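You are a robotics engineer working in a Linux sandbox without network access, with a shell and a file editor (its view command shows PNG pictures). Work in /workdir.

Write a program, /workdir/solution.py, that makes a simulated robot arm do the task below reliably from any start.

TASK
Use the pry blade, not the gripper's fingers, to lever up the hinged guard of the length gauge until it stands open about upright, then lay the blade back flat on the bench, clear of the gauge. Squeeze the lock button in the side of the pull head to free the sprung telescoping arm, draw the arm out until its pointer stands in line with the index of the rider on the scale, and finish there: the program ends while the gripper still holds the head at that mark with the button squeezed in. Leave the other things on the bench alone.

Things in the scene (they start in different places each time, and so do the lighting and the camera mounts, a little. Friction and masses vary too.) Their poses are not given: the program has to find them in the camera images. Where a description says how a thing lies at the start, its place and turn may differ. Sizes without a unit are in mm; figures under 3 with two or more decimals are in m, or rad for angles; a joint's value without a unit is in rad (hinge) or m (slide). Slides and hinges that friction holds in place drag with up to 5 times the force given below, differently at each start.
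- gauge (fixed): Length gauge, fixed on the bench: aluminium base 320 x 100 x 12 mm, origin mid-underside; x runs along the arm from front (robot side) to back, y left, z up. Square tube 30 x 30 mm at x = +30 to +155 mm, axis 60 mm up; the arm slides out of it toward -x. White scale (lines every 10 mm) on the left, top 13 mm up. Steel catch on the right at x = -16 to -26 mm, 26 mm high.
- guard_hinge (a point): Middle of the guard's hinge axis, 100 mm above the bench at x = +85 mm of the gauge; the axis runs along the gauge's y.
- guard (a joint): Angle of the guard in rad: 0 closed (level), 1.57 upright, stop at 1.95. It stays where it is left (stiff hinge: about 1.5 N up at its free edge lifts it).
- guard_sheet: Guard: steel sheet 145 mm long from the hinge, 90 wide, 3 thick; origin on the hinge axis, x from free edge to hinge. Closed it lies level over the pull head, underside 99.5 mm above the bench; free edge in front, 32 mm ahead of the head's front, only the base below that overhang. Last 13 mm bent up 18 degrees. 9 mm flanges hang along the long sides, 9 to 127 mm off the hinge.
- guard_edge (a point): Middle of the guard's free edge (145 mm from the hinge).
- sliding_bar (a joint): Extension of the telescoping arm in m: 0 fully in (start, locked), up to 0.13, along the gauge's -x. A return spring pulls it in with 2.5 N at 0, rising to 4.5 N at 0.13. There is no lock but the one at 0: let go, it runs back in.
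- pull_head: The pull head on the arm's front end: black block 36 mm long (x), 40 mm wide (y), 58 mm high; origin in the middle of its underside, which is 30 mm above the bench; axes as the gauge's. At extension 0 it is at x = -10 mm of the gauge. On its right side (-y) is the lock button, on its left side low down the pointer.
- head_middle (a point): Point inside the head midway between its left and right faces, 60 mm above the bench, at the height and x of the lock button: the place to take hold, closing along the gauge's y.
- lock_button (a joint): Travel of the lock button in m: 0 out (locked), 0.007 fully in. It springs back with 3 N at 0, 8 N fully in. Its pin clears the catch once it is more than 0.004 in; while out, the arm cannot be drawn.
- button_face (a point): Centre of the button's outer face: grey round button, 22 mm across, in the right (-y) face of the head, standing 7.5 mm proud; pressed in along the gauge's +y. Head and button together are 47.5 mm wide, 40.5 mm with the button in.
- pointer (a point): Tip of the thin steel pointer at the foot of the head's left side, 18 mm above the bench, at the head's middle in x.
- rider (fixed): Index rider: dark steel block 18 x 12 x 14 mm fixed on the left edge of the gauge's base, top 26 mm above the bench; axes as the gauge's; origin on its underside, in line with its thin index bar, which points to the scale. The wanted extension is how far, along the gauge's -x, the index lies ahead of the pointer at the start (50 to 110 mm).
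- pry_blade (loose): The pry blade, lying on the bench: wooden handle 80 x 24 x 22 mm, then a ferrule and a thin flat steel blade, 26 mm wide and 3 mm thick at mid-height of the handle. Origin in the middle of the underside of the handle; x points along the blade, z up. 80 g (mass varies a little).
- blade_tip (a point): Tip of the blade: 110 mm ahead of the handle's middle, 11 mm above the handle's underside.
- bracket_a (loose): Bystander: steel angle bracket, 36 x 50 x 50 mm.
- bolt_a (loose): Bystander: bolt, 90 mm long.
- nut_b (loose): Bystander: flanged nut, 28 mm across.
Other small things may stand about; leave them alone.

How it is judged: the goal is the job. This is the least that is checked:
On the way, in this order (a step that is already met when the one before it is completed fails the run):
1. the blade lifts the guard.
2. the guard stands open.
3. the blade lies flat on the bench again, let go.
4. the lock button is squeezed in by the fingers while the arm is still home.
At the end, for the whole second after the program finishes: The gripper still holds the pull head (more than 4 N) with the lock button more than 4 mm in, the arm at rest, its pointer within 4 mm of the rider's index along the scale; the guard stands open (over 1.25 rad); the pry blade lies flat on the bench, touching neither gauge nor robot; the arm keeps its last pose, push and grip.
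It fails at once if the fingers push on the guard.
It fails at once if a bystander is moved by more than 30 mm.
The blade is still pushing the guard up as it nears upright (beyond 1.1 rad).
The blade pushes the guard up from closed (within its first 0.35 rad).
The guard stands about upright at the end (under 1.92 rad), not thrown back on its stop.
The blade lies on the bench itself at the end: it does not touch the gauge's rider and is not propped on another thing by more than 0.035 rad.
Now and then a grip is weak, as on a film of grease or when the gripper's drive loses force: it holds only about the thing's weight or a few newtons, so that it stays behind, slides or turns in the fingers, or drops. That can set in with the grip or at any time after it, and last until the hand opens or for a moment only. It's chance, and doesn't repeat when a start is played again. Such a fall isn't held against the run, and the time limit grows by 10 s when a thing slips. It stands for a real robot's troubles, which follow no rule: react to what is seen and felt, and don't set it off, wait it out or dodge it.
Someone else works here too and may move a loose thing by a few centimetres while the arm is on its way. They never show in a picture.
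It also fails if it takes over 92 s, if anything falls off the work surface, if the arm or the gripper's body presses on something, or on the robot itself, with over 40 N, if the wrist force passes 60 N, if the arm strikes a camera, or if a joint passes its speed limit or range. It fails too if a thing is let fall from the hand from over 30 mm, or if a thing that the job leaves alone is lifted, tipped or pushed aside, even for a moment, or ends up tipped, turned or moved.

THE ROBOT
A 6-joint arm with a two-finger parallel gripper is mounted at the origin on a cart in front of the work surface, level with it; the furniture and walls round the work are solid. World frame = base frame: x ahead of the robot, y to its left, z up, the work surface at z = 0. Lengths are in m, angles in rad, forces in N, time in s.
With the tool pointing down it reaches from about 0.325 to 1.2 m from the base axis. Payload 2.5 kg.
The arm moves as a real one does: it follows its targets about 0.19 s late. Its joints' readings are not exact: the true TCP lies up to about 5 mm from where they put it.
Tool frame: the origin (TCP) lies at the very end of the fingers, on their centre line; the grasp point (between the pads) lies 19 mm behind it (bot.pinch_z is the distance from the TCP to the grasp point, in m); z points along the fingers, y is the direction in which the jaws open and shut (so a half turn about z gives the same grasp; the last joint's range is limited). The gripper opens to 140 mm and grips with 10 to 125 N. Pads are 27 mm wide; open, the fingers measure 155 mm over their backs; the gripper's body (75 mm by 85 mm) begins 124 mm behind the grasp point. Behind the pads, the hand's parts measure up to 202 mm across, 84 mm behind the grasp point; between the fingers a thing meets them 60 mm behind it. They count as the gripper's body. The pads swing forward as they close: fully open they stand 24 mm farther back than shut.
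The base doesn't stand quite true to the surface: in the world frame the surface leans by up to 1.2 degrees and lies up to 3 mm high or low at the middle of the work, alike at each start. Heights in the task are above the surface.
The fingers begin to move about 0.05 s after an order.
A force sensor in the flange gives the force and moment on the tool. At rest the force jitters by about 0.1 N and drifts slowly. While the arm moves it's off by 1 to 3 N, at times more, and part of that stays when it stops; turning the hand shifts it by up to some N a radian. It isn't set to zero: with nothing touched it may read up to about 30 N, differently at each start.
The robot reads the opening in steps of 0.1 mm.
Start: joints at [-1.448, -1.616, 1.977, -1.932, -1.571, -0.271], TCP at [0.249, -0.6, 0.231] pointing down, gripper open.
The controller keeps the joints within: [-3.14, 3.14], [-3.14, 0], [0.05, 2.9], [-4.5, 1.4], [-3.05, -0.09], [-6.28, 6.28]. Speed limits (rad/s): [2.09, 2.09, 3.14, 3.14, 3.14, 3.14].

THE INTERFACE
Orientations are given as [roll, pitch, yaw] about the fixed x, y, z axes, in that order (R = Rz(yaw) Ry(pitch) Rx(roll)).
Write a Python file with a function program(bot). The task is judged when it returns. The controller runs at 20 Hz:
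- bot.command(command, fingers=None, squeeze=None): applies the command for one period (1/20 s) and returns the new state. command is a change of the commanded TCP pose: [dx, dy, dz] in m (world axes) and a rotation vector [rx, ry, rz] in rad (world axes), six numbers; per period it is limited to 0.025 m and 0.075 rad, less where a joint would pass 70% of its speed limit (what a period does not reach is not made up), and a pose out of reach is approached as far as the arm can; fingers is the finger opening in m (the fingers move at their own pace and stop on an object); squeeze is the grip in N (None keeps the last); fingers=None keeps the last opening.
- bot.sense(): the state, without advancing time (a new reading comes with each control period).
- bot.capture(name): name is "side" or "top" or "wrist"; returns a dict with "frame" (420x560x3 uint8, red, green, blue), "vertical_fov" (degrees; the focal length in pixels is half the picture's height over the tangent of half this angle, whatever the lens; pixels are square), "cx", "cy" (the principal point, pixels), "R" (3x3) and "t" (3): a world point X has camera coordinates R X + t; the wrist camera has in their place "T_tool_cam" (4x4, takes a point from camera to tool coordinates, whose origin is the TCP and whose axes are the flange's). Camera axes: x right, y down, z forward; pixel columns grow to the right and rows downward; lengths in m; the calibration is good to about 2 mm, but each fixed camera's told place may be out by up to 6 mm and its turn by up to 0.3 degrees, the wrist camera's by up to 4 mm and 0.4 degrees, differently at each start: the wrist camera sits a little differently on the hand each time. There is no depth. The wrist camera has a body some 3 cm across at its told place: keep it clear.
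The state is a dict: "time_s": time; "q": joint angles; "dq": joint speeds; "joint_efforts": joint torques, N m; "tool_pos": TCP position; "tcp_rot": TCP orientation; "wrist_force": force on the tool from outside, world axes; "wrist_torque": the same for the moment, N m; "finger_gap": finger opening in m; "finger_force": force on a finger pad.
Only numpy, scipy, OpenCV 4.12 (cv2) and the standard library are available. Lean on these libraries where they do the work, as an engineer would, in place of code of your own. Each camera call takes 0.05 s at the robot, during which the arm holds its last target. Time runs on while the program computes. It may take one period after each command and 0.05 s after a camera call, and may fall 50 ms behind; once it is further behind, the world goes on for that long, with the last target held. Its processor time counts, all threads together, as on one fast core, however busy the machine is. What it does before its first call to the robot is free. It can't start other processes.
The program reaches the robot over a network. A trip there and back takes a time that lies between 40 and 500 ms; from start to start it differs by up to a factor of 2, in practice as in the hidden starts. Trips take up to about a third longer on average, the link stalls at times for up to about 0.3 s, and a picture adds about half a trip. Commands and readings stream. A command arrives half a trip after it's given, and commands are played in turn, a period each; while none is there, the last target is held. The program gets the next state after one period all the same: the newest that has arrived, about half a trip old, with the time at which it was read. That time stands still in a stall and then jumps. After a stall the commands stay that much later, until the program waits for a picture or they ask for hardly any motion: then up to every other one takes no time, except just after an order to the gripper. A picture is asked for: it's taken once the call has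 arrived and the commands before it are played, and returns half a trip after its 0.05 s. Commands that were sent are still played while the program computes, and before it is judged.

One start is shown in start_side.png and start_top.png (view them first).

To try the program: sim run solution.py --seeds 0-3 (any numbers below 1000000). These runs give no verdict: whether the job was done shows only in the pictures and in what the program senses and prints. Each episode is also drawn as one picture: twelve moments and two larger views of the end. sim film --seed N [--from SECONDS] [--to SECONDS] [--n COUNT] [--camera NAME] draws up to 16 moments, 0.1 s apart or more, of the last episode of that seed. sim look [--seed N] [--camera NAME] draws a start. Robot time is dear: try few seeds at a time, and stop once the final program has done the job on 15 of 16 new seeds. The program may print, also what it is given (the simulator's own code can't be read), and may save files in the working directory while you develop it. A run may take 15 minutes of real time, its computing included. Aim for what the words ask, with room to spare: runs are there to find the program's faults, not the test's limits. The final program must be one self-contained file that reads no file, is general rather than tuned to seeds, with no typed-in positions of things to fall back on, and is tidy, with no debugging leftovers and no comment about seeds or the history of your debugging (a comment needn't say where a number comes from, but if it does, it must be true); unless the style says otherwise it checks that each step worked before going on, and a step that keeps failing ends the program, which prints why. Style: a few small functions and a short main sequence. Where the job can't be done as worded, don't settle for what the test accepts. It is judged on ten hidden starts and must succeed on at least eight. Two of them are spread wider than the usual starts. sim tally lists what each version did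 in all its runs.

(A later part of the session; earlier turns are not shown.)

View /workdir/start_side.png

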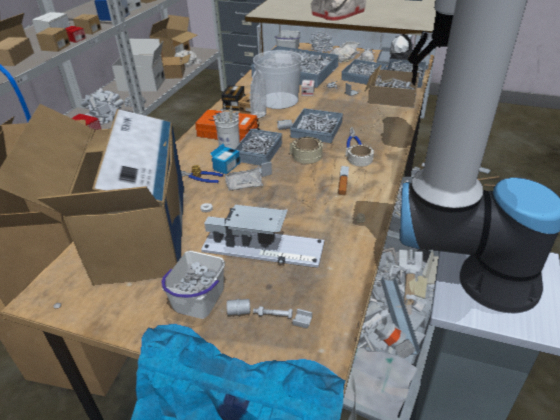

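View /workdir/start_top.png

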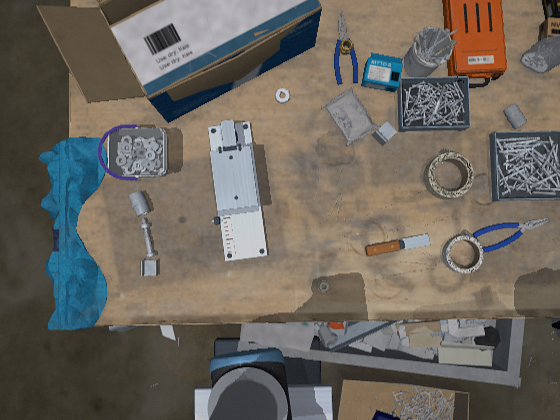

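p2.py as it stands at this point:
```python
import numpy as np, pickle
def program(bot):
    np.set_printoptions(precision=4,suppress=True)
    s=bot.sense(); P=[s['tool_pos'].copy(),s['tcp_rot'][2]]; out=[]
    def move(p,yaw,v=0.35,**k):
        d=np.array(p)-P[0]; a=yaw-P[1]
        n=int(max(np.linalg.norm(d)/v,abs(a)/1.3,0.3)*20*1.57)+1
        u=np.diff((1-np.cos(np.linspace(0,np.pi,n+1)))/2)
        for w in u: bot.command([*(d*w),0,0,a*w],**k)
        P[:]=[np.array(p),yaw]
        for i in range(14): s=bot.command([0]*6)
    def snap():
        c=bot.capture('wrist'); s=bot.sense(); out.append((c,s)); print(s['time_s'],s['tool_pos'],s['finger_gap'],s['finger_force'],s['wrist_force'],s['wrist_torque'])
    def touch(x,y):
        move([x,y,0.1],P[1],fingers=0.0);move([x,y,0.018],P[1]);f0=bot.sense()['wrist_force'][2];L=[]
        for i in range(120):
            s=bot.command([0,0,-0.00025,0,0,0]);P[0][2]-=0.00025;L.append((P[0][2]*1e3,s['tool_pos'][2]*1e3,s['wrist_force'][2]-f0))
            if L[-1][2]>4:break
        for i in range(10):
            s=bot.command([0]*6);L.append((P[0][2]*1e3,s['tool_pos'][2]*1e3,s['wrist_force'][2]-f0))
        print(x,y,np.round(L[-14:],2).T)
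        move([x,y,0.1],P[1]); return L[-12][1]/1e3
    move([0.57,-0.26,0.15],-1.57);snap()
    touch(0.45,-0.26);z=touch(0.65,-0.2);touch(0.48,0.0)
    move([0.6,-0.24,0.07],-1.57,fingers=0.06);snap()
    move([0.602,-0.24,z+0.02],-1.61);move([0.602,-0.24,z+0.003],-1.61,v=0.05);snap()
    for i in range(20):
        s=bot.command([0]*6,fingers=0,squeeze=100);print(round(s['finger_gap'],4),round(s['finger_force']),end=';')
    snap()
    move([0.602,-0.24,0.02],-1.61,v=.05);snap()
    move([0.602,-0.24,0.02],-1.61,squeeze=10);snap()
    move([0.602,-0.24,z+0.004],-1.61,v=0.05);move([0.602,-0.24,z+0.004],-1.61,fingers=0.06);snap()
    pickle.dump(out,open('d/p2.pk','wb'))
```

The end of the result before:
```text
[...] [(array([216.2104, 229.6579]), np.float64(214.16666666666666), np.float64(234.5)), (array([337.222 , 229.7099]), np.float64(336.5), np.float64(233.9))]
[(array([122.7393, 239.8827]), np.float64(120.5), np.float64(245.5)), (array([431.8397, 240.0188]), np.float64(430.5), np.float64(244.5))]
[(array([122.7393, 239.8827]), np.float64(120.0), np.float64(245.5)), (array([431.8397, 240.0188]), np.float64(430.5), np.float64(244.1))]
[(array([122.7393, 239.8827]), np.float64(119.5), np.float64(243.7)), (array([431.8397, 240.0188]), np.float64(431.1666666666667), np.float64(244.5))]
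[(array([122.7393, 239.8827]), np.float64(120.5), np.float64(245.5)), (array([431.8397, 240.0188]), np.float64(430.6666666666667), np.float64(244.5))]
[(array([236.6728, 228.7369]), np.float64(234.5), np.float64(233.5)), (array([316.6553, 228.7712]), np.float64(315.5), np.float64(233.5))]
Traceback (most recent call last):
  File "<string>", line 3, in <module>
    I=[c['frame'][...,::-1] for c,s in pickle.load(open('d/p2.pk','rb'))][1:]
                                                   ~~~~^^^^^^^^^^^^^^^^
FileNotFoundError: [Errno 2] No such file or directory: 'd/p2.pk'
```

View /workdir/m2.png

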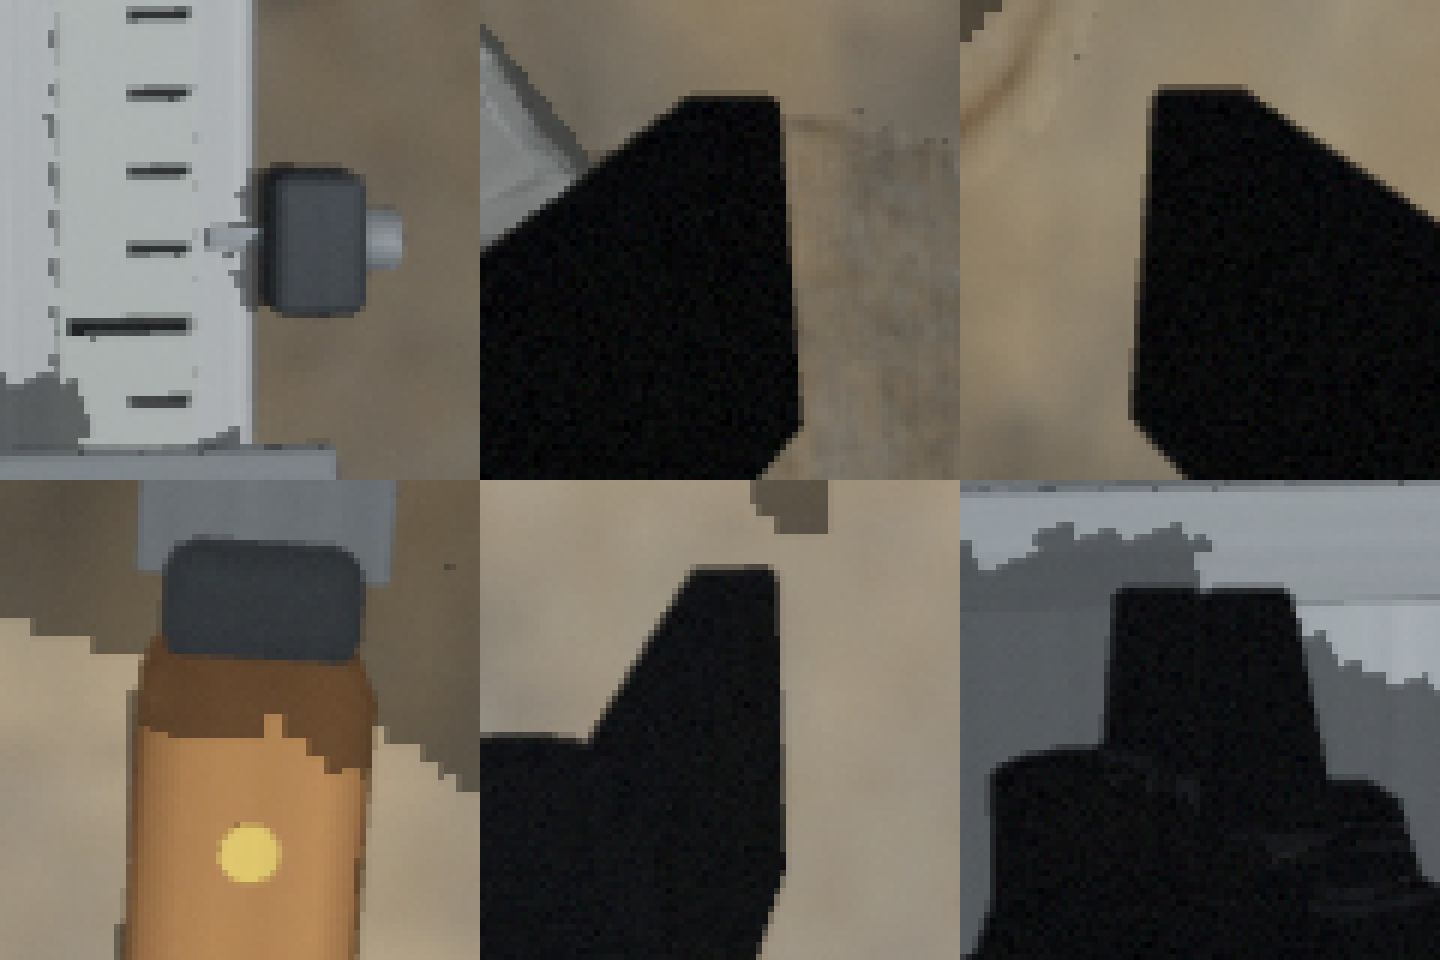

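```bash
cd /workdir; sed -i 's/def touch(x,y):/def touch(x,y,z0):/; s/move(\[x,y,0.018\]/move([x,y,z0]/; s/0.00025/0.00005/g; s/range(120)/range(220)/; s/L\[-1\]\[2\]>4/L[-1][2]>3/; s/touch(0.45,-0.26);z=touch(0.65,-0.2);touch(0.48,0.0)/touch(0.45,-0.26,0.006);z=touch(0.65,-0.2,0.012)-0.001/' p2.py; sim run p2.py --seeds 0; python3 -c "
import cv2,numpy as np,pickle
I=[c['frame'][...,::-1] for c,s in pickle.load(open('d/p2.pk','rb'))][1:]
cv2.imwrite('m2.png',np.vstack([np.hstack(I[k:k+3]) for k in (0,3)]))"
```

View /workdir/m2.png

```text
seed 0: ran (34.68 s)
  peaks (forces smoothed over 0.04 s; joint_speed as a share of its limit): {'wrist_N': 13.29, 'joint_speed': 0.27}
  printed:
    3.0833 [ 0.57 -0.26  0.15] 0.13999999999999999 0.0 [ 12.419   14.3501 -28.072 ] [ 0.5931 -0.1698  0.167 ]
    0.45 -0.26 [[ 1.8   1.75  1.7   1.65  1.65  1.65  1.65  1.65  1.65  1.65  1.65  1.65
       1.65  1.65]
     [ 2.16  2.12  2.07  2.04  2.02  2.    1.98  1.96  1.95  1.93  1.93  1.93
       1.92  1.93]
     [ 0.52  0.31  1.78  3.19  4.78  6.02  7.55  8.72 10.19 11.36 11.91 12.09
      12.55 12.73]]
    0.65 -0.2 [[6.85 6.8  6.75 6.7  6.7  6.7  6.7  6.7  6.7  6.7  6.7  6.7  6.7  6.7 ]
     [7.23 7.2  7.18 7.16 7.15 7.13 7.11 7.1  7.09 7.07 7.07 7.06 7.07 7.06]
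     [0.15 1.42 2.62 3.37 3.98 4.76 5.47 6.76 7.   8.31 8.84 8.81 9.14 9.22]]
    22.9667 [ 0.6  -0.24  0.07] 0.060032 0.0 [ 12.6299  14.9998 -27.7775] [ 0.6099 -0.1903  0.168 ]
    25.7167 [ 0.602  -0.24    0.0092] 0.060032 0.0 [ 12.2185  15.359  -27.5473] [ 0.5929 -0.1962  0.182 ]
    0.06 0;0.06 0;0.06 0;0.06 0;0.056 0;0.0398 0;0.0293 0;0.0193 94;0.019 98;0.019 98;0.019 98;0.019 98;0.019 98;0.019 98;0.019 98;0.019 98;0.019 98;0.019 98;0.019 98;0.019 98;27.1917 [ 0.6025 -0.2403  0.0097] 0.01904 97.91218124898705 [ 11.5908  15.3002 -19.5333] [ 0.9645 -0.0178  0.176 ]
    28.9333 [ 0.6019 -0.24    0.0199] 0.01904 97.86763201840586 [ 12.3813  15.0087 -29.0665] [ 0.5805 -0.1726  0.1703]
    30.5833 [ 0.6019 -0.24    0.0199] 0.020608 66.3133156299591 [ 12.1317  14.9242 -29.1783] [ 0.5966 -0.1901  0.1689]
    33.3 [ 0.602  -0.24    0.0102] 0.060032 0.0 [ 12.4067  14.884  -27.1654] [ 0.5995 -0.1876  0.1771]
seed 0 drawn, picture: /workdir/pics/film_4_0.png
1 run
```

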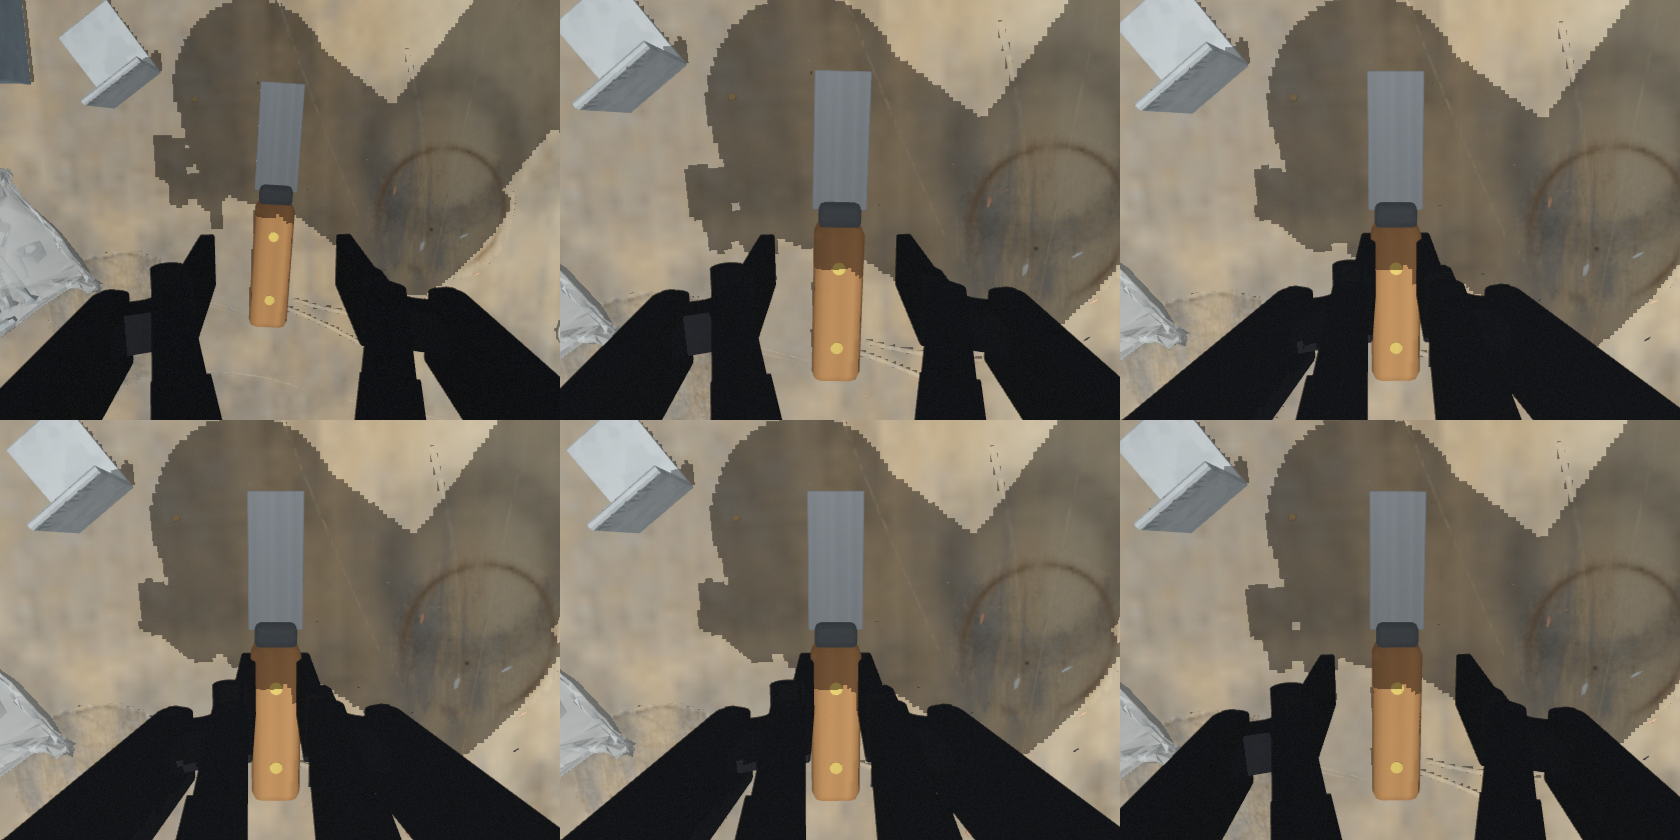

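```bash
cd /workdir; cat > a_vision.py <<'E'
"""Pry open the length gauge's guard, lay the blade down, draw the arm out to the rider.

Poses are 4x4 matrices. Lengths are in mm, except where the robot is called.
"""
import itertools

import cv2
import numpy as np
from scipy.ndimage import gaussian_filter1d, map_coordinates
from scipy.optimize import least_squares
from scipy.spatial.transform import Rotation

inv, norm = np.linalg.inv, np.linalg.norm


class StepFailed(Exception):
    """A step did not work; the text says why."""


# ---------------------------------------------------------------- geometry

def pose(x=0.0, y=0.0, z=0.0, roll=0.0, pitch=0.0, yaw=0.0):
    T = np.eye(4)
    T[:3, :3] = Rotation.from_euler("xyz", [roll, pitch, yaw]).as_matrix()
    T[:3, 3] = x, y, z
    return T


def apply(T, points):
    return np.asarray(points, float) @ T[:3, :3].T + T[:3, 3]


def yaw_of(T):
    return np.arctan2(T[1, 0], T[0, 0])


def pitch_of(T):
    return np.arctan2(-T[2, 0], T[2, 2])


def wrap(angle):
    return (angle + np.pi) % (2 * np.pi) - np.pi


def grid(xs, ys, zs):
    return np.stack(np.meshgrid(xs, ys, zs, indexing="ij"), -1).astype(float)


def box(xs, ys, zs, rounding=0.0):
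    """Points whose convex hull is the box, grown all round by `rounding`."""
    corners = grid(xs, ys, zs).reshape(-1, 3)
    if not rounding:
        return corners
    rays = np.array([d / norm(d) for d in box(*[(-1, 0, 1)] * 3) if d.any()])
    return (corners[:, None] + rounding * rays).reshape(-1, 3)


# Models are lists of (convex part, sign of the step in warmth going out over its outline).
METAL, WOOD = 1, -1
BASE = [(box((-160, 160), (-50, 50), (0, 12)), METAL)]
CLOSED_GAUGE = BASE + [(box((-47, 82), (-45, 45), (91, 102.5)), METAL),
                       (box((-60, -47), (-45, 45), (102, 104)), METAL),
                       (box((30, 155), (-15, 15), (45, 75)), METAL)]
BLADE = [(box((-36, 36), (-8, 8), (4, 18), rounding=4), WOOD),
         (box((46, 110), (-13, 13), (9.5, 12.5)), METAL)]
OPEN_PAD_CORNERS = np.array([[13.5, -70, -24], [13.5, 70, -24]])


# ---------------------------------------------------------------- vision

class View:
    """A picture with its camera's pose. Colour ratios make it blind to shadows."""

    def __init__(self, shot, tool=None, mount_error=np.eye(4)):
        rgb = shot["frame"].astype(np.float32) + 4
        self.light = rgb.max(axis=2)
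        self.warmth = cv2.GaussianBlur(np.log(rgb[..., 0] / rgb[..., 2]), (0, 0), 0.7)
        self.redness = cv2.GaussianBlur(np.log(rgb[..., 0] / rgb[..., 1]), (0, 0), 0.7)
        black = cv2.blur(self.light, (3, 3)) < 30
        self.black = cv2.dilate(black.astype(np.uint8), np.ones((5, 5), np.uint8))
        focal = len(rgb) / 2 / np.tan(np.radians(shot["vertical_fov"]) / 2)
        self.K = np.array([[focal, 0, shot["cx"]], [0, focal, shot["cy"]], [0, 0, 1]])
        self.tool = tool
        if tool is None:
            self.to_camera = pose(*1000 * np.asarray(shot["t"]))
            self.to_camera[:3, :3] = shot["R"]
        else:
            mount = np.array(shot["T_tool_cam"], float)
            mount[:3, 3] *= 1000
            self.to_camera = mount_error @ inv(tool @ mount)

    def project(self, frame, points, mount_error=np.eye(4)):
        p = apply(mount_error @ self.to_camera @ frame, points) @ self.K.T
        return p[..., :2] / p[..., 2:]

    def plan(self, image, frame, half, cell, border):
        """The image resampled on the xy plane of `frame`, from -half to +half."""
        to_camera = self.to_camera @ frame @ pose(-half, -half)
        H = self.K @ to_camera[:3, [0, 1, 3]] @ np.diag([cell, cell, 1.0])
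        size = int(2 * half / cell) + 1
        return cv2.warpPerspective(image, H, (size, size), borderValue=border,
                                   flags=cv2.INTER_LINEAR | cv2.WARP_INVERSE_MAP)

    def middle(self, height):
        """Where the optical axis meets the level plane at this height."""
        axis, origin = inv(self.to_camera)[:3, 2:].T
        return origin + axis * (height - origin[2]) / axis[2]


def sample(image, pixels, order=1, outside=0.0):
    return map_coordinates(image, [pixels[..., 1], pixels[..., 0]], order=order, cval=outside)


def search(view, patches, height, yaws, half, cell):
    """Match a plan of (x0, x1, half width, warmth) patches; return (score, rough pose)."""
    bench, margin = 0.35, 14
    xs = np.arange(patches[0][0] - margin, patches[-1][1] + margin + 1, cell)
    ys = np.arange(-patches[0][2] - margin, patches[0][2] + margin + 1, cell)
    template = np.full((len(ys), len(xs)), bench, np.float32)
    for x0, x1, width, warmth in patches:
        template[np.ix_(abs(ys) <= width, (xs >= x0) & (xs <= x1))] = warmth
    image = np.where(view.black, np.float32(bench), np.clip(view.warmth, -0.05, None))
    best = (0.0, None)
    for yaw in yaws:
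        frame = pose(*view.middle(height), yaw=yaw)
        plan = view.plan(image, frame, half, cell, bench) - bench
        scores = cv2.matchTemplate(plan, template, cv2.TM_CCOEFF_NORMED)
        contrast = cv2.matchTemplate(plan, template, cv2.TM_CCOEFF) / (template.var() * template.size)
        _, score, _, (col, row) = cv2.minMaxLoc(scores * (abs(contrast - 1.1) < 0.7))
        if score > best[0]:
            best = score, frame @ pose(col * cell - half - xs[0], row * cell - half - ys[0], -height)
    return best


def search_gauge(view):
    return search(view, [(-160, 160, 50, 0.0)], 20, np.radians(np.arange(-75, 76, 3)), 600, 4)


def search_blade(view):
    half, cell = (600, 4) if view.tool is None else (220, 2)
    patches = [(-40, 40, 12, 0.9), (40, 110, 13, 0.0)]
    return search(view, patches, 18, np.radians(np.arange(0, 360, 6)), half, cell)


def outline(view, model, frame, reach):
    """Rows of (model point, edge pixel seen within `reach` pixels of it, outward normal)."""
    hulls = []
    for points, _ in model:
        pixels = view.project(frame, points).astype(np.float32)
        order = cv2.convexHull(pixels, returnPoints=False)[:, 0]
        hulls.append((points[order], pixels[order]))
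    offsets = np.arange(-reach, reach + 0.1, 0.25)
    rows = [np.empty((0, 7))]
    for k, (points, pixels) in enumerate(hulls):
        for i in range(len(points)):
            side = pixels[i] - pixels[i - 1]
            if norm(side) < 12:
                continue
            normal = np.array([side[1], -side[0]]) / norm(side)
            spots = np.linspace(points[i - 1], points[i], int(min(norm(side), 600) / 3))[1:-1]
            at = view.project(frame, spots)
            hidden = np.array([any(cv2.pointPolygonTest(hull[1], tuple(p), True) > -3
                                   for j, hull in enumerate(hulls) if j != k) for p in at])
            across = at[:, None] + offsets[:, None] * normal
            profile = model[k][1] * sample(view.warmth, across)
            step = profile[:, 8:] - profile[:, :-8]
            good = ~hidden & ~sample(view.black, across, 0, 1).any(axis=1) & (step.max(axis=1) > 0.08)
            seen = at + offsets[step.argmax(axis=1) + 4, None] * normal
            rows.append(np.hstack([spots, seen, np.tile(normal, (len(at), 1))])[good])
    return np.vstack(rows)


def outline_misfit(view, edges, frame, mount_error=np.eye(4)):
    miss = view.project(frame, edges[:, :3], mount_error) - edges[:, 3:5]
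    return (miss * edges[:, 5:]).sum(axis=1)


def check_fit(misfit, what):
    if (abs(misfit) < 1.2).sum() < max(40, len(misfit) / 2):
        raise StepFailed(f"the outline of the {what} does not match the picture")


def refine(view, model, frame, free, reaches, what):
    """Fit the pose parameters named in `free` to the model's outline in one picture."""
    def moved(values):
        return frame @ pose(**dict(zip(free, values)))

    values = np.zeros(len(free))
    for reach in reaches:
        edges = outline(view, model, moved(values), reach)
        fit = least_squares(lambda v: np.r_[outline_misfit(view, edges, moved(v)), v / 10],
                            values, loss="soft_l1", f_scale=0.5, x_scale="jac", max_nfev=20)
        values = fit.x
    check_fit(fit.fun, what)
    return moved(values)


def pad_corners(view):
    """Pixels of the inner front corners of the two fully open pads."""
    corners = []
    span = np.arange(-16, 16.1, 0.25)
    for outward, (u, v) in zip((-1, 1), view.project(view.tool, OPEN_PAD_CORNERS)):
        strip = grid(u + outward * span, v + np.arange(16, 22), [0])
        u += outward * span[falling_edge(sample(view.light, strip).mean(axis=(1, 2)))]
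        strip = grid(u + outward * np.arange(4, 10), v + span, [0])
        corners.append([u, v + span[falling_edge(sample(view.light, strip).mean(axis=(0, 2)))]])
    return np.array(corners)


def falling_edge(light):
    """Index at which a finely sampled brightness profile falls to black."""
    near = gaussian_filter1d(np.log(light + 1), 3, order=1).argmin()
    start = max(near - 6, 0)
    return start + gaussian_filter1d(light, 3, order=1)[start:near + 6].argmin()


def calibrate(views, rough):
    """Fit the gauge's pose and the wrist camera's mounting error together."""
    pads = np.median([pad_corners(view) for view in views], axis=0)
    spread = np.array([30, 30, 30, 0.05, 0.05, 0.2, 3, 3, 3, 0.006, 0.006, 0.01])

    def unpack(values):
        return rough @ pose(*(values * spread)[:6]), pose(*(values * spread)[6:])

    def misfit(values):
        gauge, mount = unpack(values)
        miss = views[0].project(views[0].tool, OPEN_PAD_CORNERS, mount) - pads
        return np.concatenate([outline_misfit(v, e, gauge, mount) for v, e in zip(views, edges)]
                              + [3 * miss[:, 0], [3 * miss[:, 1].mean()], values / 2])

    values = np.zeros(12)
    for reach in (24, 12, 5, 4):
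        gauge, mount = unpack(values)
        edges = [outline(v, CLOSED_GAUGE, inv(v.to_camera) @ mount @ v.to_camera @ gauge, reach)
                 for v in views]
        fit = least_squares(misfit, values, loss="soft_l1", f_scale=0.5, max_nfev=15)
        values = fit.x
    check_fit(fit.fun, "gauge")
    return unpack(values)
E
cat > t1.py <<'E'
from a_vision import *
import pickle,time
cv2.setNumThreads(1)
np.set_printoptions(precision=3,suppress=True,linewidth=160)
def p6(T): return np.r_[T[:3,3],Rotation.from_matrix(T[:3,:3]).as_euler('xyz')]
s,o=pickle.load(open('d/p0.pk','rb'))
for i in [*range(1,7),*range(9,21)]:
    v=View(dict(o['top'],frame=cv2.imread(f'pics/look_{i}.png')[...,::-1]));t=time.time()
    a,G=search_gauge(v);b,B=search_blade(v);print(i,round(a,2),p6(G),round(b,2),p6(B),round(time.time()-t,2))
tp=lambda s:pose(*s['tool_pos']*1000,*s['tcp_rot'])
D=pickle.load(open('d/p1.pk','rb'));D2=pickle.load(open('d/p2.pk','rb'))
G0=search_gauge(View(o['top']))[1]
for sel in (D[2:6],D[2:5]):
    t=time.time();G,M=calibrate([View(c,tp(s)) for c,s in sel],G0);print(p6(G),p6(M),time.time()-t, apply(inv(G),[[450,-260,2.1],[650,-200,7.2]]))
for c,s in D[:2]+D2[:3]+D2[-1:]:
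    v=View(c,tp(s),M);t=time.time();b,B=search_blade(v);L=inv(G)@B;B=G@pose(*L[:2,3],yaw=yaw_of(L))
    B1=refine(v,BLADE,B,['x','y','z','yaw'],(12,6,3),'b');B2=refine(v,BLADE,B,['x','y','z','yaw','pitch'],(12,6,3),'b')
    print(round(b,2),p6(B1),p6(B2),time.time()-t)
    e=outline(v,BLADE,B1,3);m=outline_misfit(v,e,B1)
    print('  ',[np.round(np.median(m[k]),2) for k in (e[:,0]<-36.5,abs(e[:,0])<35,(e[:,0]>36)&(e[:,0]<42),(e[:,0]>50)&(e[:,0]<109),e[:,0]>109.9)])
    xs=np.arange(-50,50,.1);g=gaussian_filter1d(sample(v.redness,v.project(B1,grid(xs,[-1,0,1],[22]))).mean((1,2)),5,order=1)
    from scipy.signal import find_peaks
    k=find_peaks(abs(g),height=0.004)[0];print('  ',xs[k],g[k]*100)
E
python3 t1.py
```

```text
1 0.84 [629.045  94.743   0.      0.      0.     -0.314] 0.94 [ 602.166 -218.77     0.       0.       0.      -1.676] 0.37
2 0.93 [589.586 -39.641   0.      0.      0.     -0.314] 0.93 [ 586.422 -252.083    0.       0.       0.      -2.513] 0.33
3 0.93 [577.949  -1.115   0.      0.      0.      0.262] 0.95 [ 564.326 -239.907    0.       0.       0.       0.209] 0.36
4 0.92 [589.49    0.93    0.      0.      0.      0.052] 0.95 [ 506.385 -236.021    0.       0.       0.      -1.257] 0.35
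5 0.9 [545.875  72.85    0.      0.      0.     -0.262] 0.96 [ 638.137 -249.814   -0.       0.       0.      -2.723] 0.35
6 0.87 [641.385 108.171   0.      0.      0.     -0.052] 0.92 [ 439.947 -402.889   -0.       0.       0.      -0.419] 0.36
9 0.9 [605.827 -43.339   0.      0.      0.      0.262] 0.95 [ 459.339 -323.884    0.       0.       0.       2.513] 0.34
10 0.88 [553.757 150.618   0.      0.      0.     -0.209] 0.94 [ 568.049 -353.618    0.       0.       0.       1.78 ] 0.32
11 0.91 [610.567  83.807   0.      0.      0.      0.   ] 0.93 [ 556.219 -213.877    0.       0.       0.       2.618] 0.31
12 0.89 [616.492  71.78    0.      0.      0.      0.209] 0.94 [ 564.684 -212.998    0.       0.       0.       0.838] 0.33
13 0.92 [603.733   0.957   0.      0.      0.     -0.209] 0.95 [ 541.837 -273.589   -0.       0.       0.      -2.618] 0.34
14 0.91 [494.612  82.445   0.      0.      0.     -0.262] 0.93 [ 598.741 -310.188    0.       0.       0.       1.571] 0.36
15 0.91 [590.567   3.807   0.      0.      0.      0.   ] 0.93 [ 509.643 -333.728    0.       0.       0.       3.037] 0.31
16 0.88 [650.024  72.201   0.      0.      0.     -0.157] 0.93 [ 650.562 -190.65     0.       0.       0.      -2.513] 0.32
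17 0.92 [561.256 -46.999   0.      0.      0.      0.262] 0.93 [ 444.931 -234.345    0.       0.       0.       1.152] 0.32
18 0.92 [587.87   19.799   0.      0.      0.     -0.314] 0.94 [ 502.728 -224.938    0.       0.       0.      -1.78 ] 0.32
19 0.91 [639.722  97.165   0.      0.      0.      0.209] 0.93 [ 628.395 -234.107    0.       0.       0.       2.513] 0.34
20 0.91 [594.437  58.944   0.      0.      0.      0.105] 0.91 [ 655.565 -236.977    0.       0.       0.      -1.78 ] 0.35
[626.022  95.013   7.821   0.011  -0.024  -0.339] [-0.172  1.735 -0.693 -0.002 -0.003 -0.014] 0.2638225555419922 [[ -48.237 -393.35    -0.037]
 [ 120.554 -270.323   -0.434]]
[626.021  95.038   7.812   0.012  -0.025  -0.338] [-0.271  1.717 -0.717 -0.002 -0.003 -0.013] 0.19784045219421387 [[ -48.296 -393.364    0.176]
 [ 120.516 -270.367   -0.351]]
0.94 [ 602.407 -220.732    5.74     0.027    0.005   -1.645] [ 603.233 -216.972   -2.995    0.027   -0.13    -1.654] 0.11314034461975098
   [np.float64(-0.13), np.float64(0.25), np.float64(nan), np.float64(0.0), np.float64(0.0)]
   [-38.2 -23.5 -17.6  16.7  22.5  39.4] [ 1.036 -0.779  0.783 -0.852  0.805 -1.767]
0.92 [ 602.632 -220.721    5.613    0.027    0.005   -1.646] [ 602.62  -220.772    5.437    0.027   -0.006   -1.646] 0.106689453125
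   [np.float64(0.0), np.float64(0.25), np.float64(nan), np.float64(0.0), np.float64(0.0)]
   [-38.3 -23.6 -17.7  16.7  22.5  39.3] [ 1.101 -0.844  0.899 -0.893  0.887 -2.132]
0.94 [ 602.43  -220.676    5.538    0.027    0.005   -1.645] [ 602.417 -220.699    5.757    0.027   -0.008   -1.646] 0.12845778465270996
   [np.float64(-0.12), np.float64(0.25), np.float64(nan), np.float64(0.0), np.float64(0.0)]
   [-38.2 -23.5 -17.6  16.7  22.5  39.4] [ 1.059 -0.766  0.805 -0.84   0.802 -1.798]
0.92 [ 602.563 -220.838    5.542    0.027    0.005   -1.646] [ 602.559 -220.874    5.506    0.027   -0.006   -1.646] 0.11661124229431152
   [np.float64(-0.12), np.float64(0.25), np.float64(nan), np.float64(0.0), np.float64(0.0)]
   [-38.3 -23.7 -17.8  16.6  22.5  39.3] [ 1.115 -0.857  0.869 -0.854  0.918 -2.01 ]
0.92 [ 602.721 -220.753    5.815    0.027    0.005   -1.646] [ 602.724 -220.756    5.75     0.027    0.001   -1.646] 0.10760354995727539
   [np.float64(0.0), np.float64(0.25), np.float64(nan), np.float64(0.0), np.float64(0.0)]
   [-38.  -23.5 -17.6  16.6  22.6  39.6] [ 1.255 -0.917  0.899 -0.955  0.971 -2.268]
0.9 [ 603.099 -220.628    5.712    0.027    0.005   -1.627] [ 603.108 -220.62     5.658    0.027    0.001   -1.627] 0.10803866386413574
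   [np.float64(0.0), np.float64(0.25), np.float64(nan), np.float64(0.0), np.float64(0.25)]
   [-38.1 -23.5 -17.7  16.6  22.6  39.6] [ 1.199 -0.919  0.916 -0.972  0.968 -2.26 ]
numpy/_core/fromnumeric.py:3860: RuntimeWarning: Mean of empty slice.
  return _methods._mean(a, axis=axis, dtype=dtype,
numpy/_core/_methods.py:144: RuntimeWarning: invalid value encountered in scalar divide
  ret = ret.dtype.type(ret / rcount)
```

```bash
cd /workdir; cat > b_measure.py <<'E'


def free_spot(top, gauge, blade):
    """A pose for the blade on bare bench, near the gauge's front but clear of everything."""
    half, cell = 480, 4
    steel = np.median(sample(top.warmth, top.project(gauge, grid(range(-140, 140, 5), [0], [12]))))
    smooth = cv2.GaussianBlur(top.warmth, (0, 0), 1.0)
    busy = cv2.morphologyEx(smooth, cv2.MORPH_GRADIENT, np.ones((3, 3))) > 0.09
    bare = ((smooth > steel + 0.14) & ~busy).astype(np.uint8)
    own = top.project(blade, box((-52, 122), (-25, 25), (0, 22))).astype(np.int32)
    cv2.fillConvexPoly(bare, cv2.convexHull(own), 1)
    x, y = np.meshgrid(*[np.arange(-half, half + 1, cell)] * 2)
    middle = gauge @ pose(-80, apply(inv(gauge), blade[:3, 3])[1])
    options = []
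    for yaw in np.radians([-90, -45, -135, 0]):
        frame = middle @ pose(yaw=yaw)
        room = cell * cv2.distanceTransform(top.plan(bare, frame, half, cell, 0), cv2.DIST_L2, 5)
        room = cv2.erode(room, np.ones((1, 150 // cell)))
        merit = np.minimum(room, 80) - 0.1 * np.hypot(x, y)
        best = np.unravel_index(merit.argmax(), merit.shape)
        options.append((merit[best], room[best], frame @ pose(x[best] - 35, y[best])))
    _, room, spot = max(options, key=lambda option: option[0])
    if room < 25:
        raise StepFailed("there is no free place on the bench for the blade")
    return spot


def blade_in_hand(view, hand):
    """The held blade's pose in the hand frame, from the marks along its centre line."""
    marks = np.array([[-38.2, 0, 22], [-23.5, 0, 22], [-17.6, 0, 22], [16.6, 0, 22],
                      [22.5, 0, 22], [39.4, 0, 22], [110, 0, 12]])  # butt, rivets, ferrule, tip
    signs = np.array([1, -1, 1, -1, 1, -1, 1])
    rear, front = view.project(hand, [[-50, 0, 15], [90, 0, 15]])
    rows = np.arange(0, len(view.light) - 1, 0.25)
    line = rear + np.outer((rows - rear[1]) / (front[1] - rear[1]), front - rear)
    profile = np.mean([sample(view.redness, line + (du, 0)) for du in range(-2, 3)], axis=0)
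    rise = np.tanh(-60 * gaussian_filter1d(profile, 5, order=1))
    pivot = np.array([GRIP_X, 0, 11.0])
    slides = grid(np.arange(-15, 15.1, 0.5), [0], np.arange(-12, 6.1, 0.5)).reshape(-1, 3)
    best = (-np.inf, None)
    for pitch in np.arange(-1.2, 1.7, 0.02):
        turned = pose(0, 0, pivot[2] - GRIP_Z, pitch=pitch) @ pose(*-pivot)
        at = view.project(hand, apply(turned, marks) + slides[:, None])[..., 1]
        scores = np.interp(at, rows, rise) @ signs - 0.04 * norm(slides, axis=1) - 0.1 * abs(pitch)
        if scores.max() > best[0]:
            best = scores.max(), pose(*slides[scores.argmax()]) @ turned
    return best[1]


def guard_angle(view, gauge):
    """The angle at which the raised guard's outline best matches the picture."""
    def rim(out):
        sides = grid(range(-130, -80, 3), (-45 - out, 45 + out), [1]).reshape(-1, 3)
        edge = grid([-144.5 - out], np.r_[-43:-24, 25:44], [5 + out]).reshape(-1, 3)
        return np.vstack([sides, edge])

    def contrast(angle):
        frame = gauge @ pose(*HINGE, pitch=angle)
        inside, outside = (sample(view.warmth, view.project(frame, rim(out))) for out in (-2, 2))
        return np.minimum(abs(outside - inside), 0.25).mean()

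    return max(np.arange(0.0, 1.96, 0.01), key=contrast)


def rider_position(view, gauge):
    """The x of the rider's index in the gauge's frame: midway between the block's ends."""
    def contrast(x):
        steps = []
        for end in (-1, 1):
            height = 14 if end * (camera_x - x) > 9 else 25
            inside, outside = (view.project(gauge, grid(x + end * np.array(d), range(53, 59), [height]))
                               for d in ((7, 8, 8.5), (9.5, 10, 11)))
            steps.append((sample(view.warmth, outside) - sample(view.warmth, inside)).mean())
        return sum(steps) + min(steps)

    camera_x = inv(view.to_camera @ gauge)[0, 3]
    x = max(np.arange(-135, -45, 0.2), key=contrast)
    if contrast(x) < 0.25:
        raise StepFailed("the rider is not to be seen")
    return x


def head_position(view, gauge, expected):
    """The x of the pull head in the gauge's frame, from the foot of its black front face."""
    xs = expected + np.arange(-14, 22, 0.1)
    light = sample(view.light, view.project(gauge, grid(xs - 18, range(-10, 11), [30]))).mean(axis=(1, 2))
    bright = np.flatnonzero(light[:light.argmin() + 1] > light.min() + 22)
    if light.min() > 50 or not len(bright):
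        raise StepFailed("the pull head is not where it should be")
    return xs[bright[-1]]
E
cat > c_task.py <<'E'


# ---------------------------------------------------------------- the arm

class Arm:
    """Moves the hand frame: origin at the TCP, x towards the wrist camera, z up the fingers."""

    FLIP = pose(roll=np.pi)
    PERIOD, TURN_RATE = 0.05, 1.15

    def __init__(self, bot):
        self.bot = bot
        self.mount_error = np.eye(4)
        self.hand = self.home = self.measured()
        self.yaw = yaw_of(self.hand)

    def measured(self):
        state = self.bot.sense()
        return pose(*1000 * np.asarray(state["tool_pos"]), *state["tcp_rot"]) @ self.FLIP

    def force(self):
        return self.measured()[:3, :3].T @ self.bot.sense()["wrist_force"]

    def held_width(self):
        """Width of the thing between the pads (they give 0.05 mm per N), 0 if there is none."""
        state = self.bot.sense()
        gap, pinch = 1000 * state["finger_gap"], state["finger_force"]
        return gap + 0.05 * pinch if gap > 8 and pinch > 0.2 else 0.0

    def hold(self, periods):
        for _ in range(periods):
            self.bot.command(np.zeros(6))

    def fingers(self, opening, squeeze=None):
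        self.bot.command(np.zeros(6), fingers=opening / 1000, squeeze=squeeze)

    def look(self, camera="wrist"):
        """Wait until all orders are played and the arm is still, and take a picture."""
        self.hold(7)
        for _ in range(5):
            asked = self.bot.sense()["time_s"]
            shot = self.bot.capture(camera)
            state = self.bot.sense()
            if state["time_s"] > asked and np.abs(state["dq"]).max() < 0.02:
                break
            self.hold(2)
        now = self.measured()
        lost = inv(self.hand) @ now
        if not self.held_width() and (norm(lost[:3, 3]) > 1 or abs(yaw_of(lost)) > 0.01):
            self.hand = now  # the controller does not make up for motion it had to cut
        return View(shot, now @ self.FLIP if camera == "wrist" else None, self.mount_error)

    def path(self, waypoints, speed):
        """Position and angles for each period, along the waypoints with rounded corners."""
        path = []
        yaw = self.yaw
        for T in [self.hand, *waypoints]:
            yaw += wrap(yaw_of(T) - yaw)
            if path and abs(yaw) > 5:
                yaw = wrap(yaw)
            goal = np.r_[T[:3, 3], Rotation.from_matrix(T[:3, :3]).as_euler("xyz")[:2], yaw]
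            start = path[-1] if path else goal
            time = max(norm((goal - start)[:3]) / speed, norm((goal - start)[3:]) / self.TURN_RATE)
            path.extend(np.linspace(start, goal, int(time / self.PERIOD) + 2)[1:])
        padded = np.pad(path, ((3, 3), (0, 0)), mode="edge")
        return gaussian_filter1d(padded, 2.5, axis=0, mode="nearest", radius=3)[1:]

    def move(self, *waypoints, speed=280, stop_force=np.inf):
        """Follow the waypoints; return False if a change in wrist force stopped the move."""
        before = self.force()
        for point in self.path(waypoints, speed):
            T = pose(*point)
            turn = Rotation.from_matrix(T[:3, :3] @ self.hand[:3, :3].T).as_rotvec()
            self.bot.command(np.r_[(T - self.hand)[:3, 3] / 1000, turn])
            self.hand, self.yaw = T, point[5]
            if norm(self.force() - before) > stop_force:
                return False
        return True


def travel(arm, gauge, goal):
    """Go up, across and down to the goal, passing in front of the guard."""
    start, end = (inv(gauge) @ T for T in (arm.hand, goal))
    for T in start, end:
        T[2, 3] = max(T[2, 3], TRAVEL_HEIGHT)
    route = [start, end]
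    line = np.linspace(start[:2, 3], end[:2, 3], 30)
    if norm(line[0] - line[-1]) > 150 and norm(line - HINGE[:2], axis=1).min() < 190:
        yaw = yaw_of(start) + wrap(yaw_of(end) - yaw_of(start)) / 2
        route.insert(1, pose(-110, line[:, 1].mean(), TRAVEL_HEIGHT, yaw=yaw))
    arm.move(*(gauge @ T for T in route), goal)


def descend(arm, goal, speed):
    """Move to the goal, and straight back if something is in the way."""
    start = arm.hand
    if not arm.move(goal, speed=speed, stop_force=12):
        arm.move(start)
        raise StepFailed("something is in the way of the hand")


# ---------------------------------------------------------------- the steps

def locate_gauge(arm, top):
    score, rough = search_gauge(top)
    if score < 0.55:
        raise StepFailed("the gauge is not to be seen")
    views = []
    for x, y, z, yaw in ((-70, -70, 150, -1.3), (-20, 45, 200, -0.9), (-140, 0, 130, -0.1)):
        arm.move(rough @ pose(x, y, z, yaw=yaw))
        views.append(arm.look())
    gauge, arm.mount_error = calibrate(views, rough)
    return gauge


def spot_blade(arm, gauge):
    """The blade's rough pose, looking from here and then with the arm out of the way."""
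    for camera, aside in (("wrist", False), ("top", False), ("top", True)):
        if aside:
            travel(arm, gauge, arm.home)
        score, rough = search_blade(arm.look(camera))
        if score > (0.6 if aside else 0.72):
            return rough
    raise StepFailed("the blade is not to be seen")


def see_blade(arm, gauge):
    """The pose of the blade that lies below the hand."""
    view = arm.look()
    score, rough = search_blade(view)
    if score < 0.55:
        raise StepFailed("the blade is not below the hand")
    local = inv(gauge) @ rough
    level = gauge @ pose(*local[:2, 3], yaw=yaw_of(local))
    level = refine(view, BLADE, level, ("x", "y", "z", "yaw"), (14, 7, 4), "blade")
    tilted = refine(view, BLADE, level, ("x", "y", "z", "yaw", "pitch"), (5, 3), "blade")
    return level if abs((inv(gauge) @ level)[2, 3]) < 4 else tilted


def pick_blade(arm, gauge, blade):
    """Close in on the blade, looking again on the way down, and grip its handle."""
    arm.fingers(BLADE_OPENING)
    travel(arm, gauge, blade @ pose(GRIP_X, 0, 120))
    for _ in range(4):
        blade = see_blade(arm, gauge)
        arm.move(blade @ pose(GRIP_X, 0, 100), blade @ pose(GRIP_X, 0, 34), speed=160)
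        aimed, blade = blade, see_blade(arm, gauge)
        error = inv(aimed) @ blade
        if norm(error[:2, 3]) < 6 and abs(yaw_of(error)) < 0.15:
            break
        arm.move(arm.hand @ pose(z=70))
    else:
        raise StepFailed("the blade does not stay put")
    descend(arm, blade @ pose(GRIP_X, 0, GRIP_Z), 50)
    arm.hold(3)
    arm.fingers(28, 20)
    arm.hold(3)
    arm.fingers(0, BLADE_SQUEEZE)
    arm.hold(6)
    arm.move(arm.hand @ pose(z=12), speed=60)
    return blade


def check_grip(arm):
    """Make sure that the blade still sits in the fingers as it was gripped."""
    view = arm.look()
    if not arm.held_width():
        raise StepFailed("the blade is not in the fingers")
    held = blade_in_hand(view, arm.measured())
    slide = apply(held, [GRIP_X, 0, GRIP_Z])
    if abs(pitch_of(held)) > 0.17 or norm(slide) > 6:
        raise StepFailed("the blade has slipped in the fingers")


def pry_pose(gauge, angle):
    """The hand's pose when the level blade's tip bears on the guard at this angle."""
    tip = apply(pose(*HINGE, pitch=angle), [-PRY_RADIUS, 0, -0.5])
    return gauge @ pose(*tip) @ pose(GRIP_X - 110, 0, GRIP_Z - 12.5)


def pry_guard(arm, gauge):
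    """Slide the tip under the guard's overhang and sweep it round the hinge."""
    check_grip(arm)
    start = pry_pose(gauge, 0) @ pose(z=-10)
    travel(arm, gauge, start @ pose(-45))
    check_grip(arm)
    descend(arm, start, 70)
    try:
        for low, high in itertools.pairwise((0, 0.25, 0.7, 1.15, UPRIGHT)):
            arm.move(*(pry_pose(gauge, a) for a in np.linspace(low, high, 6)), speed=60)
            check_grip(arm)
        arm.move(arm.hand @ pose(-12), arm.hand @ pose(-12, 0, 50), speed=150)
        angle = guard_angle(arm.look(), gauge)
        if not 1.35 < angle < 1.85:
            raise StepFailed(f"the guard stands at {angle:.2f} rad, not upright")
    finally:
        arm.move(arm.hand @ pose(-60), speed=200)


def lay_blade(arm, gauge, spot):
    """Set the held blade down flat at the spot and let go."""
    above = spot @ pose(GRIP_X, 0, TRAVEL_HEIGHT)
    travel(arm, gauge, above)
    view = arm.look()
    if not arm.held_width():
        raise StepFailed("the blade fell from the fingers")
    held = blade_in_hand(view, arm.measured())
    pitch = pitch_of(held)
    if abs(pitch) > 0.12:
        # Set the low end down and let the bench turn the blade back level about it.
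        end = pose(110 if pitch > 0 else -40, 0, 10)
        grip = inv(held)[:3, 3]
        arc = [spot @ pose(*apply(end @ pose(z=5, pitch=a) @ inv(end), grip), pitch=-0.4 * a)
               for a in np.linspace(pitch, 0, 10)]
        arm.move(arc[0] @ pose(z=15), speed=160)
        arm.move(*arc, speed=60, stop_force=30)
    else:
        rest = spot @ pose(*inv(held)[:3, 3])
        arm.move(rest @ pose(z=3), speed=160)
        arm.look()
        arm.move(rest @ pose(z=-0.5), speed=2.5, stop_force=2.5)
    arm.fingers(BLADE_OPENING)
    arm.hold(8)
    arm.move(spot @ pose(GRIP_X, 0, 80), speed=160)


def lies_clear(blade, gauge):
    """Whether the blade lies flat on the bench, away from the gauge."""
    local = inv(gauge) @ blade
    x, y, _ = apply(local, np.linspace([-40, 0, 0], [110, 0, 0], 16)).T
    return local[2, 3] < 6 and abs(pitch_of(local)) < 0.1 and not ((abs(x) < 180) & (abs(y) < 85)).any()


def open_guard(arm, gauge, top):
    """Pry the guard open and lay the blade down, taking the blade anew after any slip."""
    score, blade = search_blade(top)
    if score < 0.6:
        raise StepFailed("the blade is not to be seen")
    spot = free_spot(top, gauge, blade)
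    is_open = False
    for attempt in range(ATTEMPTS):
        try:
            if attempt:
                if arm.held_width():
                    lay_blade(arm, gauge, spot)
                arm.fingers(BLADE_OPENING)
                blade = spot_blade(arm, gauge)
            pick_blade(arm, gauge, blade)
            if not is_open:
                pry_guard(arm, gauge)
                is_open = True
            lay_blade(arm, gauge, spot)
            if not lies_clear(see_blade(arm, gauge), gauge):
                raise StepFailed("the blade does not lie flat and clear of the gauge")
            return
        except StepFailed as trouble:
            print("Opening the guard:", trouble)
    raise StepFailed("the work with the blade keeps failing")


def relieve(arm, unloaded):
    """Shift the hand until it no longer loads the slide sideways; return the last picture."""
    for _ in range(4):
        view = arm.look()
        load = (arm.force() - unloaded) * (0, 1, 1)
        if norm(load) < 7:
            break
        arm.move(arm.hand @ pose(*np.clip(load / STIFFNESS, -1, 1)))
    return view


def check_button(arm):
    if not 38 < arm.held_width() < 42.5 or arm.bot.sense()["finger_force"] < 10:
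        raise StepFailed("the head is not held with its button in")


def draw_to_rider(arm, gauge):
    """Grip the head across its button and draw it out until it is in line with the rider."""
    grip = pose(HEAD_HOME, -0.25, 60 - 1000 * arm.bot.pinch_z, yaw=np.pi)
    arm.fingers(HEAD_OPENING)
    travel(arm, gauge, gauge @ pose(z=70) @ grip)
    view = arm.look()
    gauge = refine(view, BASE, gauge, ("x", "y"), (6, 3), "gauge")
    mark = rider_position(view, gauge)
    descend(arm, gauge @ grip, 70)
    offset = HEAD_HOME - head_position(arm.look(), gauge, HEAD_HOME)
    unloaded = arm.force()
    arm.fingers(50, 15)
    arm.hold(3)
    for squeeze in (15, HEAD_SQUEEZE):
        arm.fingers(0, squeeze)
        arm.hold(4)
        relieve(arm, unloaded)
    check_button(arm)
    head = HEAD_HOME
    for goal in (HEAD_HOME - 20, mark, mark, mark):
        if not arm.move(arm.hand @ pose(head - goal), speed=40, stop_force=30):
            raise StepFailed("the arm is stuck")
        view = relieve(arm, unloaded)
        check_button(arm)
        hand = (inv(gauge) @ arm.measured())[0, 3]
        head = head_position(view, gauge, hand) + offset
        if abs(head - hand) > 5:
            raise StepFailed("the head has slipped in the fingers")
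        if abs(head - mark) < 1.2:
            return
    raise StepFailed("the pointer does not settle at the mark")


def set_gauge(arm, gauge):
    """Draw the arm to the mark; after any trouble, ease it home and take hold anew."""
    for _ in range(ATTEMPTS):
        try:
            return draw_to_rider(arm, gauge)
        except StepFailed as trouble:
            print("Drawing the arm:", trouble)
        if arm.held_width() > 38:
            out = HEAD_HOME - (inv(gauge) @ arm.hand)[0, 3]
            arm.move(arm.hand @ pose(-max(out - 25, 0)), speed=80, stop_force=15)
        arm.fingers(HEAD_OPENING)
        arm.hold(10)
    raise StepFailed("the arm cannot be held at the mark")


def program(bot):
    arm = Arm(bot)
    try:
        top = arm.look("top")
        gauge = locate_gauge(arm, top)
        open_guard(arm, gauge, top)
        set_gauge(arm, gauge)
    except StepFailed as trouble:
        print("Stopped:", trouble)
E
python3 - <<'E'
s=open('a_vision.py').read()
s=s.replace('''np.linalg.norm

''','''np.linalg.norm

HINGE = (85, 0, 100)        # the guard's hinge in the gauge's frame
HEAD_HOME = -10             # x of the pull head and its pointer at extension 0
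GRIP_X, GRIP_Z = 15, 4      # the TCP in the blade's frame when the handle is held
PRY_RADIUS = 123            # from the hinge to where the blade's tip bears on the guard
UPRIGHT = 1.6               # rad
TRAVEL_HEIGHT = 145         # of the TCP: clears the closed guard and the loose things
BLADE_OPENING, HEAD_OPENING = 52, 76
BLADE_SQUEEZE, HEAD_SQUEEZE = 110, 35   # N
STIFFNESS = 25              # of the arm against a fixed thing, N/mm
ATTEMPTS = 4

''',1)
open('a_vision.py','w').write(s)
E
cat > z_log.py <<'E'

# ---- development logging wrapper
import pickle, traceback
_program=program
def p6(T): return np.r_[T[:3,3].round(1),Rotation.from_matrix(T[:3,:3]).as_euler('xyz')]
FAULT=None
def program(bot):
    np.set_printoptions(precision=3,suppress=True,linewidth=170)
    shots=[];calls=[];g=globals();ctx={'stage':'','n':0}
    class B:
        pinch_z=bot.pinch_z
        def sense(s): return bot.sense()
        def command(s,*a,**k):
            if FAULT: k=FAULT(ctx,bot,k)
            return bot.command(*a,**k)
        def capture(s,n):
            c=bot.capture(n);shots.append((c,bot.sense()));return c
    def fmt(r):
        if isinstance(r,tuple): return ' '.join(fmt(x) for x in r)
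        if isinstance(r,np.ndarray) and r.shape==(4,4): return str(p6(r))
        return f'{r:.2f}' if isinstance(r,float) else ''
    def wrapf(n):
        f=g[n]
        def w(*a,**k):
            ctx[n]=ctx.get(n,0)+1
            r=f(*a,**k);s=bot.sense()
            ex=f"gap {s['finger_gap']*1e3:.1f} pinch {s['finger_force']:.0f} F {s['wrist_force'].round(1)}" if n in('blade_in_hand','relieve','head_position') else ''
            if n=='relieve': ex+=f' load {(a[0].force()-a[1]).round(1)}'
            if n=='see_blade': ex=f'z {(inv(a[1])@r)[2,3]:.1f}'
            if n=='search_blade': print(f'<{r[0]:.2f}>',end='')
            else: print(f"{s['time_s']:.1f} #{len(shots)-1} {n} {fmt(r)} {ex}")
            calls.append((n,len(shots)-1,[x for x in a if isinstance(x,(np.ndarray,float,int))],None if isinstance(r,View) else r));return r
        g[n]=w
    for n in 'search_blade calibrate free_spot blade_in_hand guard_angle rider_position head_position see_blade relieve lay_blade pry_guard'.split(): wrapf(n)
    try: _program(B())
    except Exception: print(traceback.format_exc()[-900:])
    finally:
        key=int(shots[0][0]['frame'].sum())%100000;print('key',key)
        pickle.dump((shots,calls),open(f'd/r{key}.pk','wb'))
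E
cat > mk.sh <<'E'
cat a_vision.py b_measure.py c_task.py > solution.py; cat solution.py z_log.py > dev.py
E
cat > show.py <<'E'
import cv2,numpy as np,pickle,sys
I=[]
for a in sys.argv[1:]:
    k,ids=a.split(':');S=pickle.load(open(f'd/r{k}.pk','rb'))[0]
    for i in ids.split(','):
        im=S[int(i)][0]['frame'][...,::-1].copy();cv2.putText(im,f'{k}#{i}',(5,20),0,.6,(0,255,255),2);I.append(im)
while len(I)%3:I.append(I[0]*0)
cv2.imwrite('m.png',np.vstack([np.hstack(I[k:k+3]) for k in range(0,len(I),3)]))
E
sh mk.sh; sim run dev.py --seeds 0
```

```text
seed 0: ran (52.5 s, 2.22 s of it while the program computed)
  peaks (forces smoothed over 0.04 s; joint_speed as a share of its limit): {'wrist_N': 14.23, 'joint_speed': 0.42}
  printed:
    7.6 #3 calibrate [626.5    95.3     8.      0.011  -0.026  -0.334] [-0.2    1.7   -0.6   -0.003 -0.003 -0.01 ] 
    <0.94>7.7 #3 free_spot [434.1   -84.3     2.2     0.011  -0.026  -0.334] 
    <0.92>10.6 #4 see_blade [ 602.6   -221.1      5.7      0.028    0.004   -1.642] z -1.0
    <0.92>12.2 #5 see_blade [ 602.6   -220.9      5.5      0.028    0.004   -1.642] z -1.2
    15.2 #6 blade_in_hand [-15.    0.   -4.5   0.    0.    0. ] gap 18.5 pinch 108 F [ 12.9  14.6 -28.9]
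    18.6 #7 blade_in_hand [-15.    0.   -4.5   0.    0.    0. ] gap 18.5 pinch 108 F [  0.3  13.5 -28. ]
    21.6 #8 blade_in_hand [-14.5   0.   -3.5   0.    0.    0. ] gap 18.5 pinch 108 F [ -0.1  15.2 -30.6]
    23.8 #9 blade_in_hand [-15.    0.   -4.5   0.    0.    0. ] gap 18.5 pinch 108 F [ -1.   14.8 -30.5]
    26.1 #10 blade_in_hand [-15.    0.   -4.5   0.    0.    0. ] gap 18.5 pinch 108 F [ -1.6  15.  -28.4]
    28.3 #11 blade_in_hand [-13.8    0.    -2.3    0.    -0.02   0.  ] gap 18.5 pinch 108 F [ -2.   15.3 -28.9]
    29.7 #12 guard_angle 1.60 
    30.3 #12 pry_guard  
    32.7 #13 blade_in_hand [-15.    0.   -4.5   0.    0.    0. ] gap 18.5 pinch 108 F [  0.1  15.  -28.9]
    37.6 #14 lay_blade  
    <0.96>38.3 #15 see_blade [433.7   -83.9     1.9     0.011  -0.026  -0.332] z -0.3
    42.6 #16 rider_position -71.60 
    44.6 #17 head_position -9.60 gap 76.0 pinch 0 F [ 12.3  -1.7 -27.5]
    45.8 #18 relieve  gap 40.1 pinch 16 F [ 12.    2.2 -22.6] load [ 1.5 -3.6  4.9]
    47.6 #20 relieve  gap 39.4 pinch 35 F [ 14.6   2.5 -26.6] load [-0.7 -4.7  0.8]
    49.1 #21 relieve  gap 39.3 pinch 35 F [ 18.5   3.  -27.7] load [-4.2 -6.5 -0.4]
    49.1 #21 head_position -29.28 gap 39.3 pinch 35 F [ 18.5   3.  -27.7]
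    51.1 #22 relieve  gap 39.4 pinch 36 F [ 18.9   1.6 -27.1] load [-5.1 -5.3  0.2]
    51.1 #22 head_position -70.90 gap 39.4 pinch 36 F [ 18.9   1.6 -27.1]
    key 1977
seed 0 drawn, picture: /workdir/pics/film_5_0.png
1 run
```

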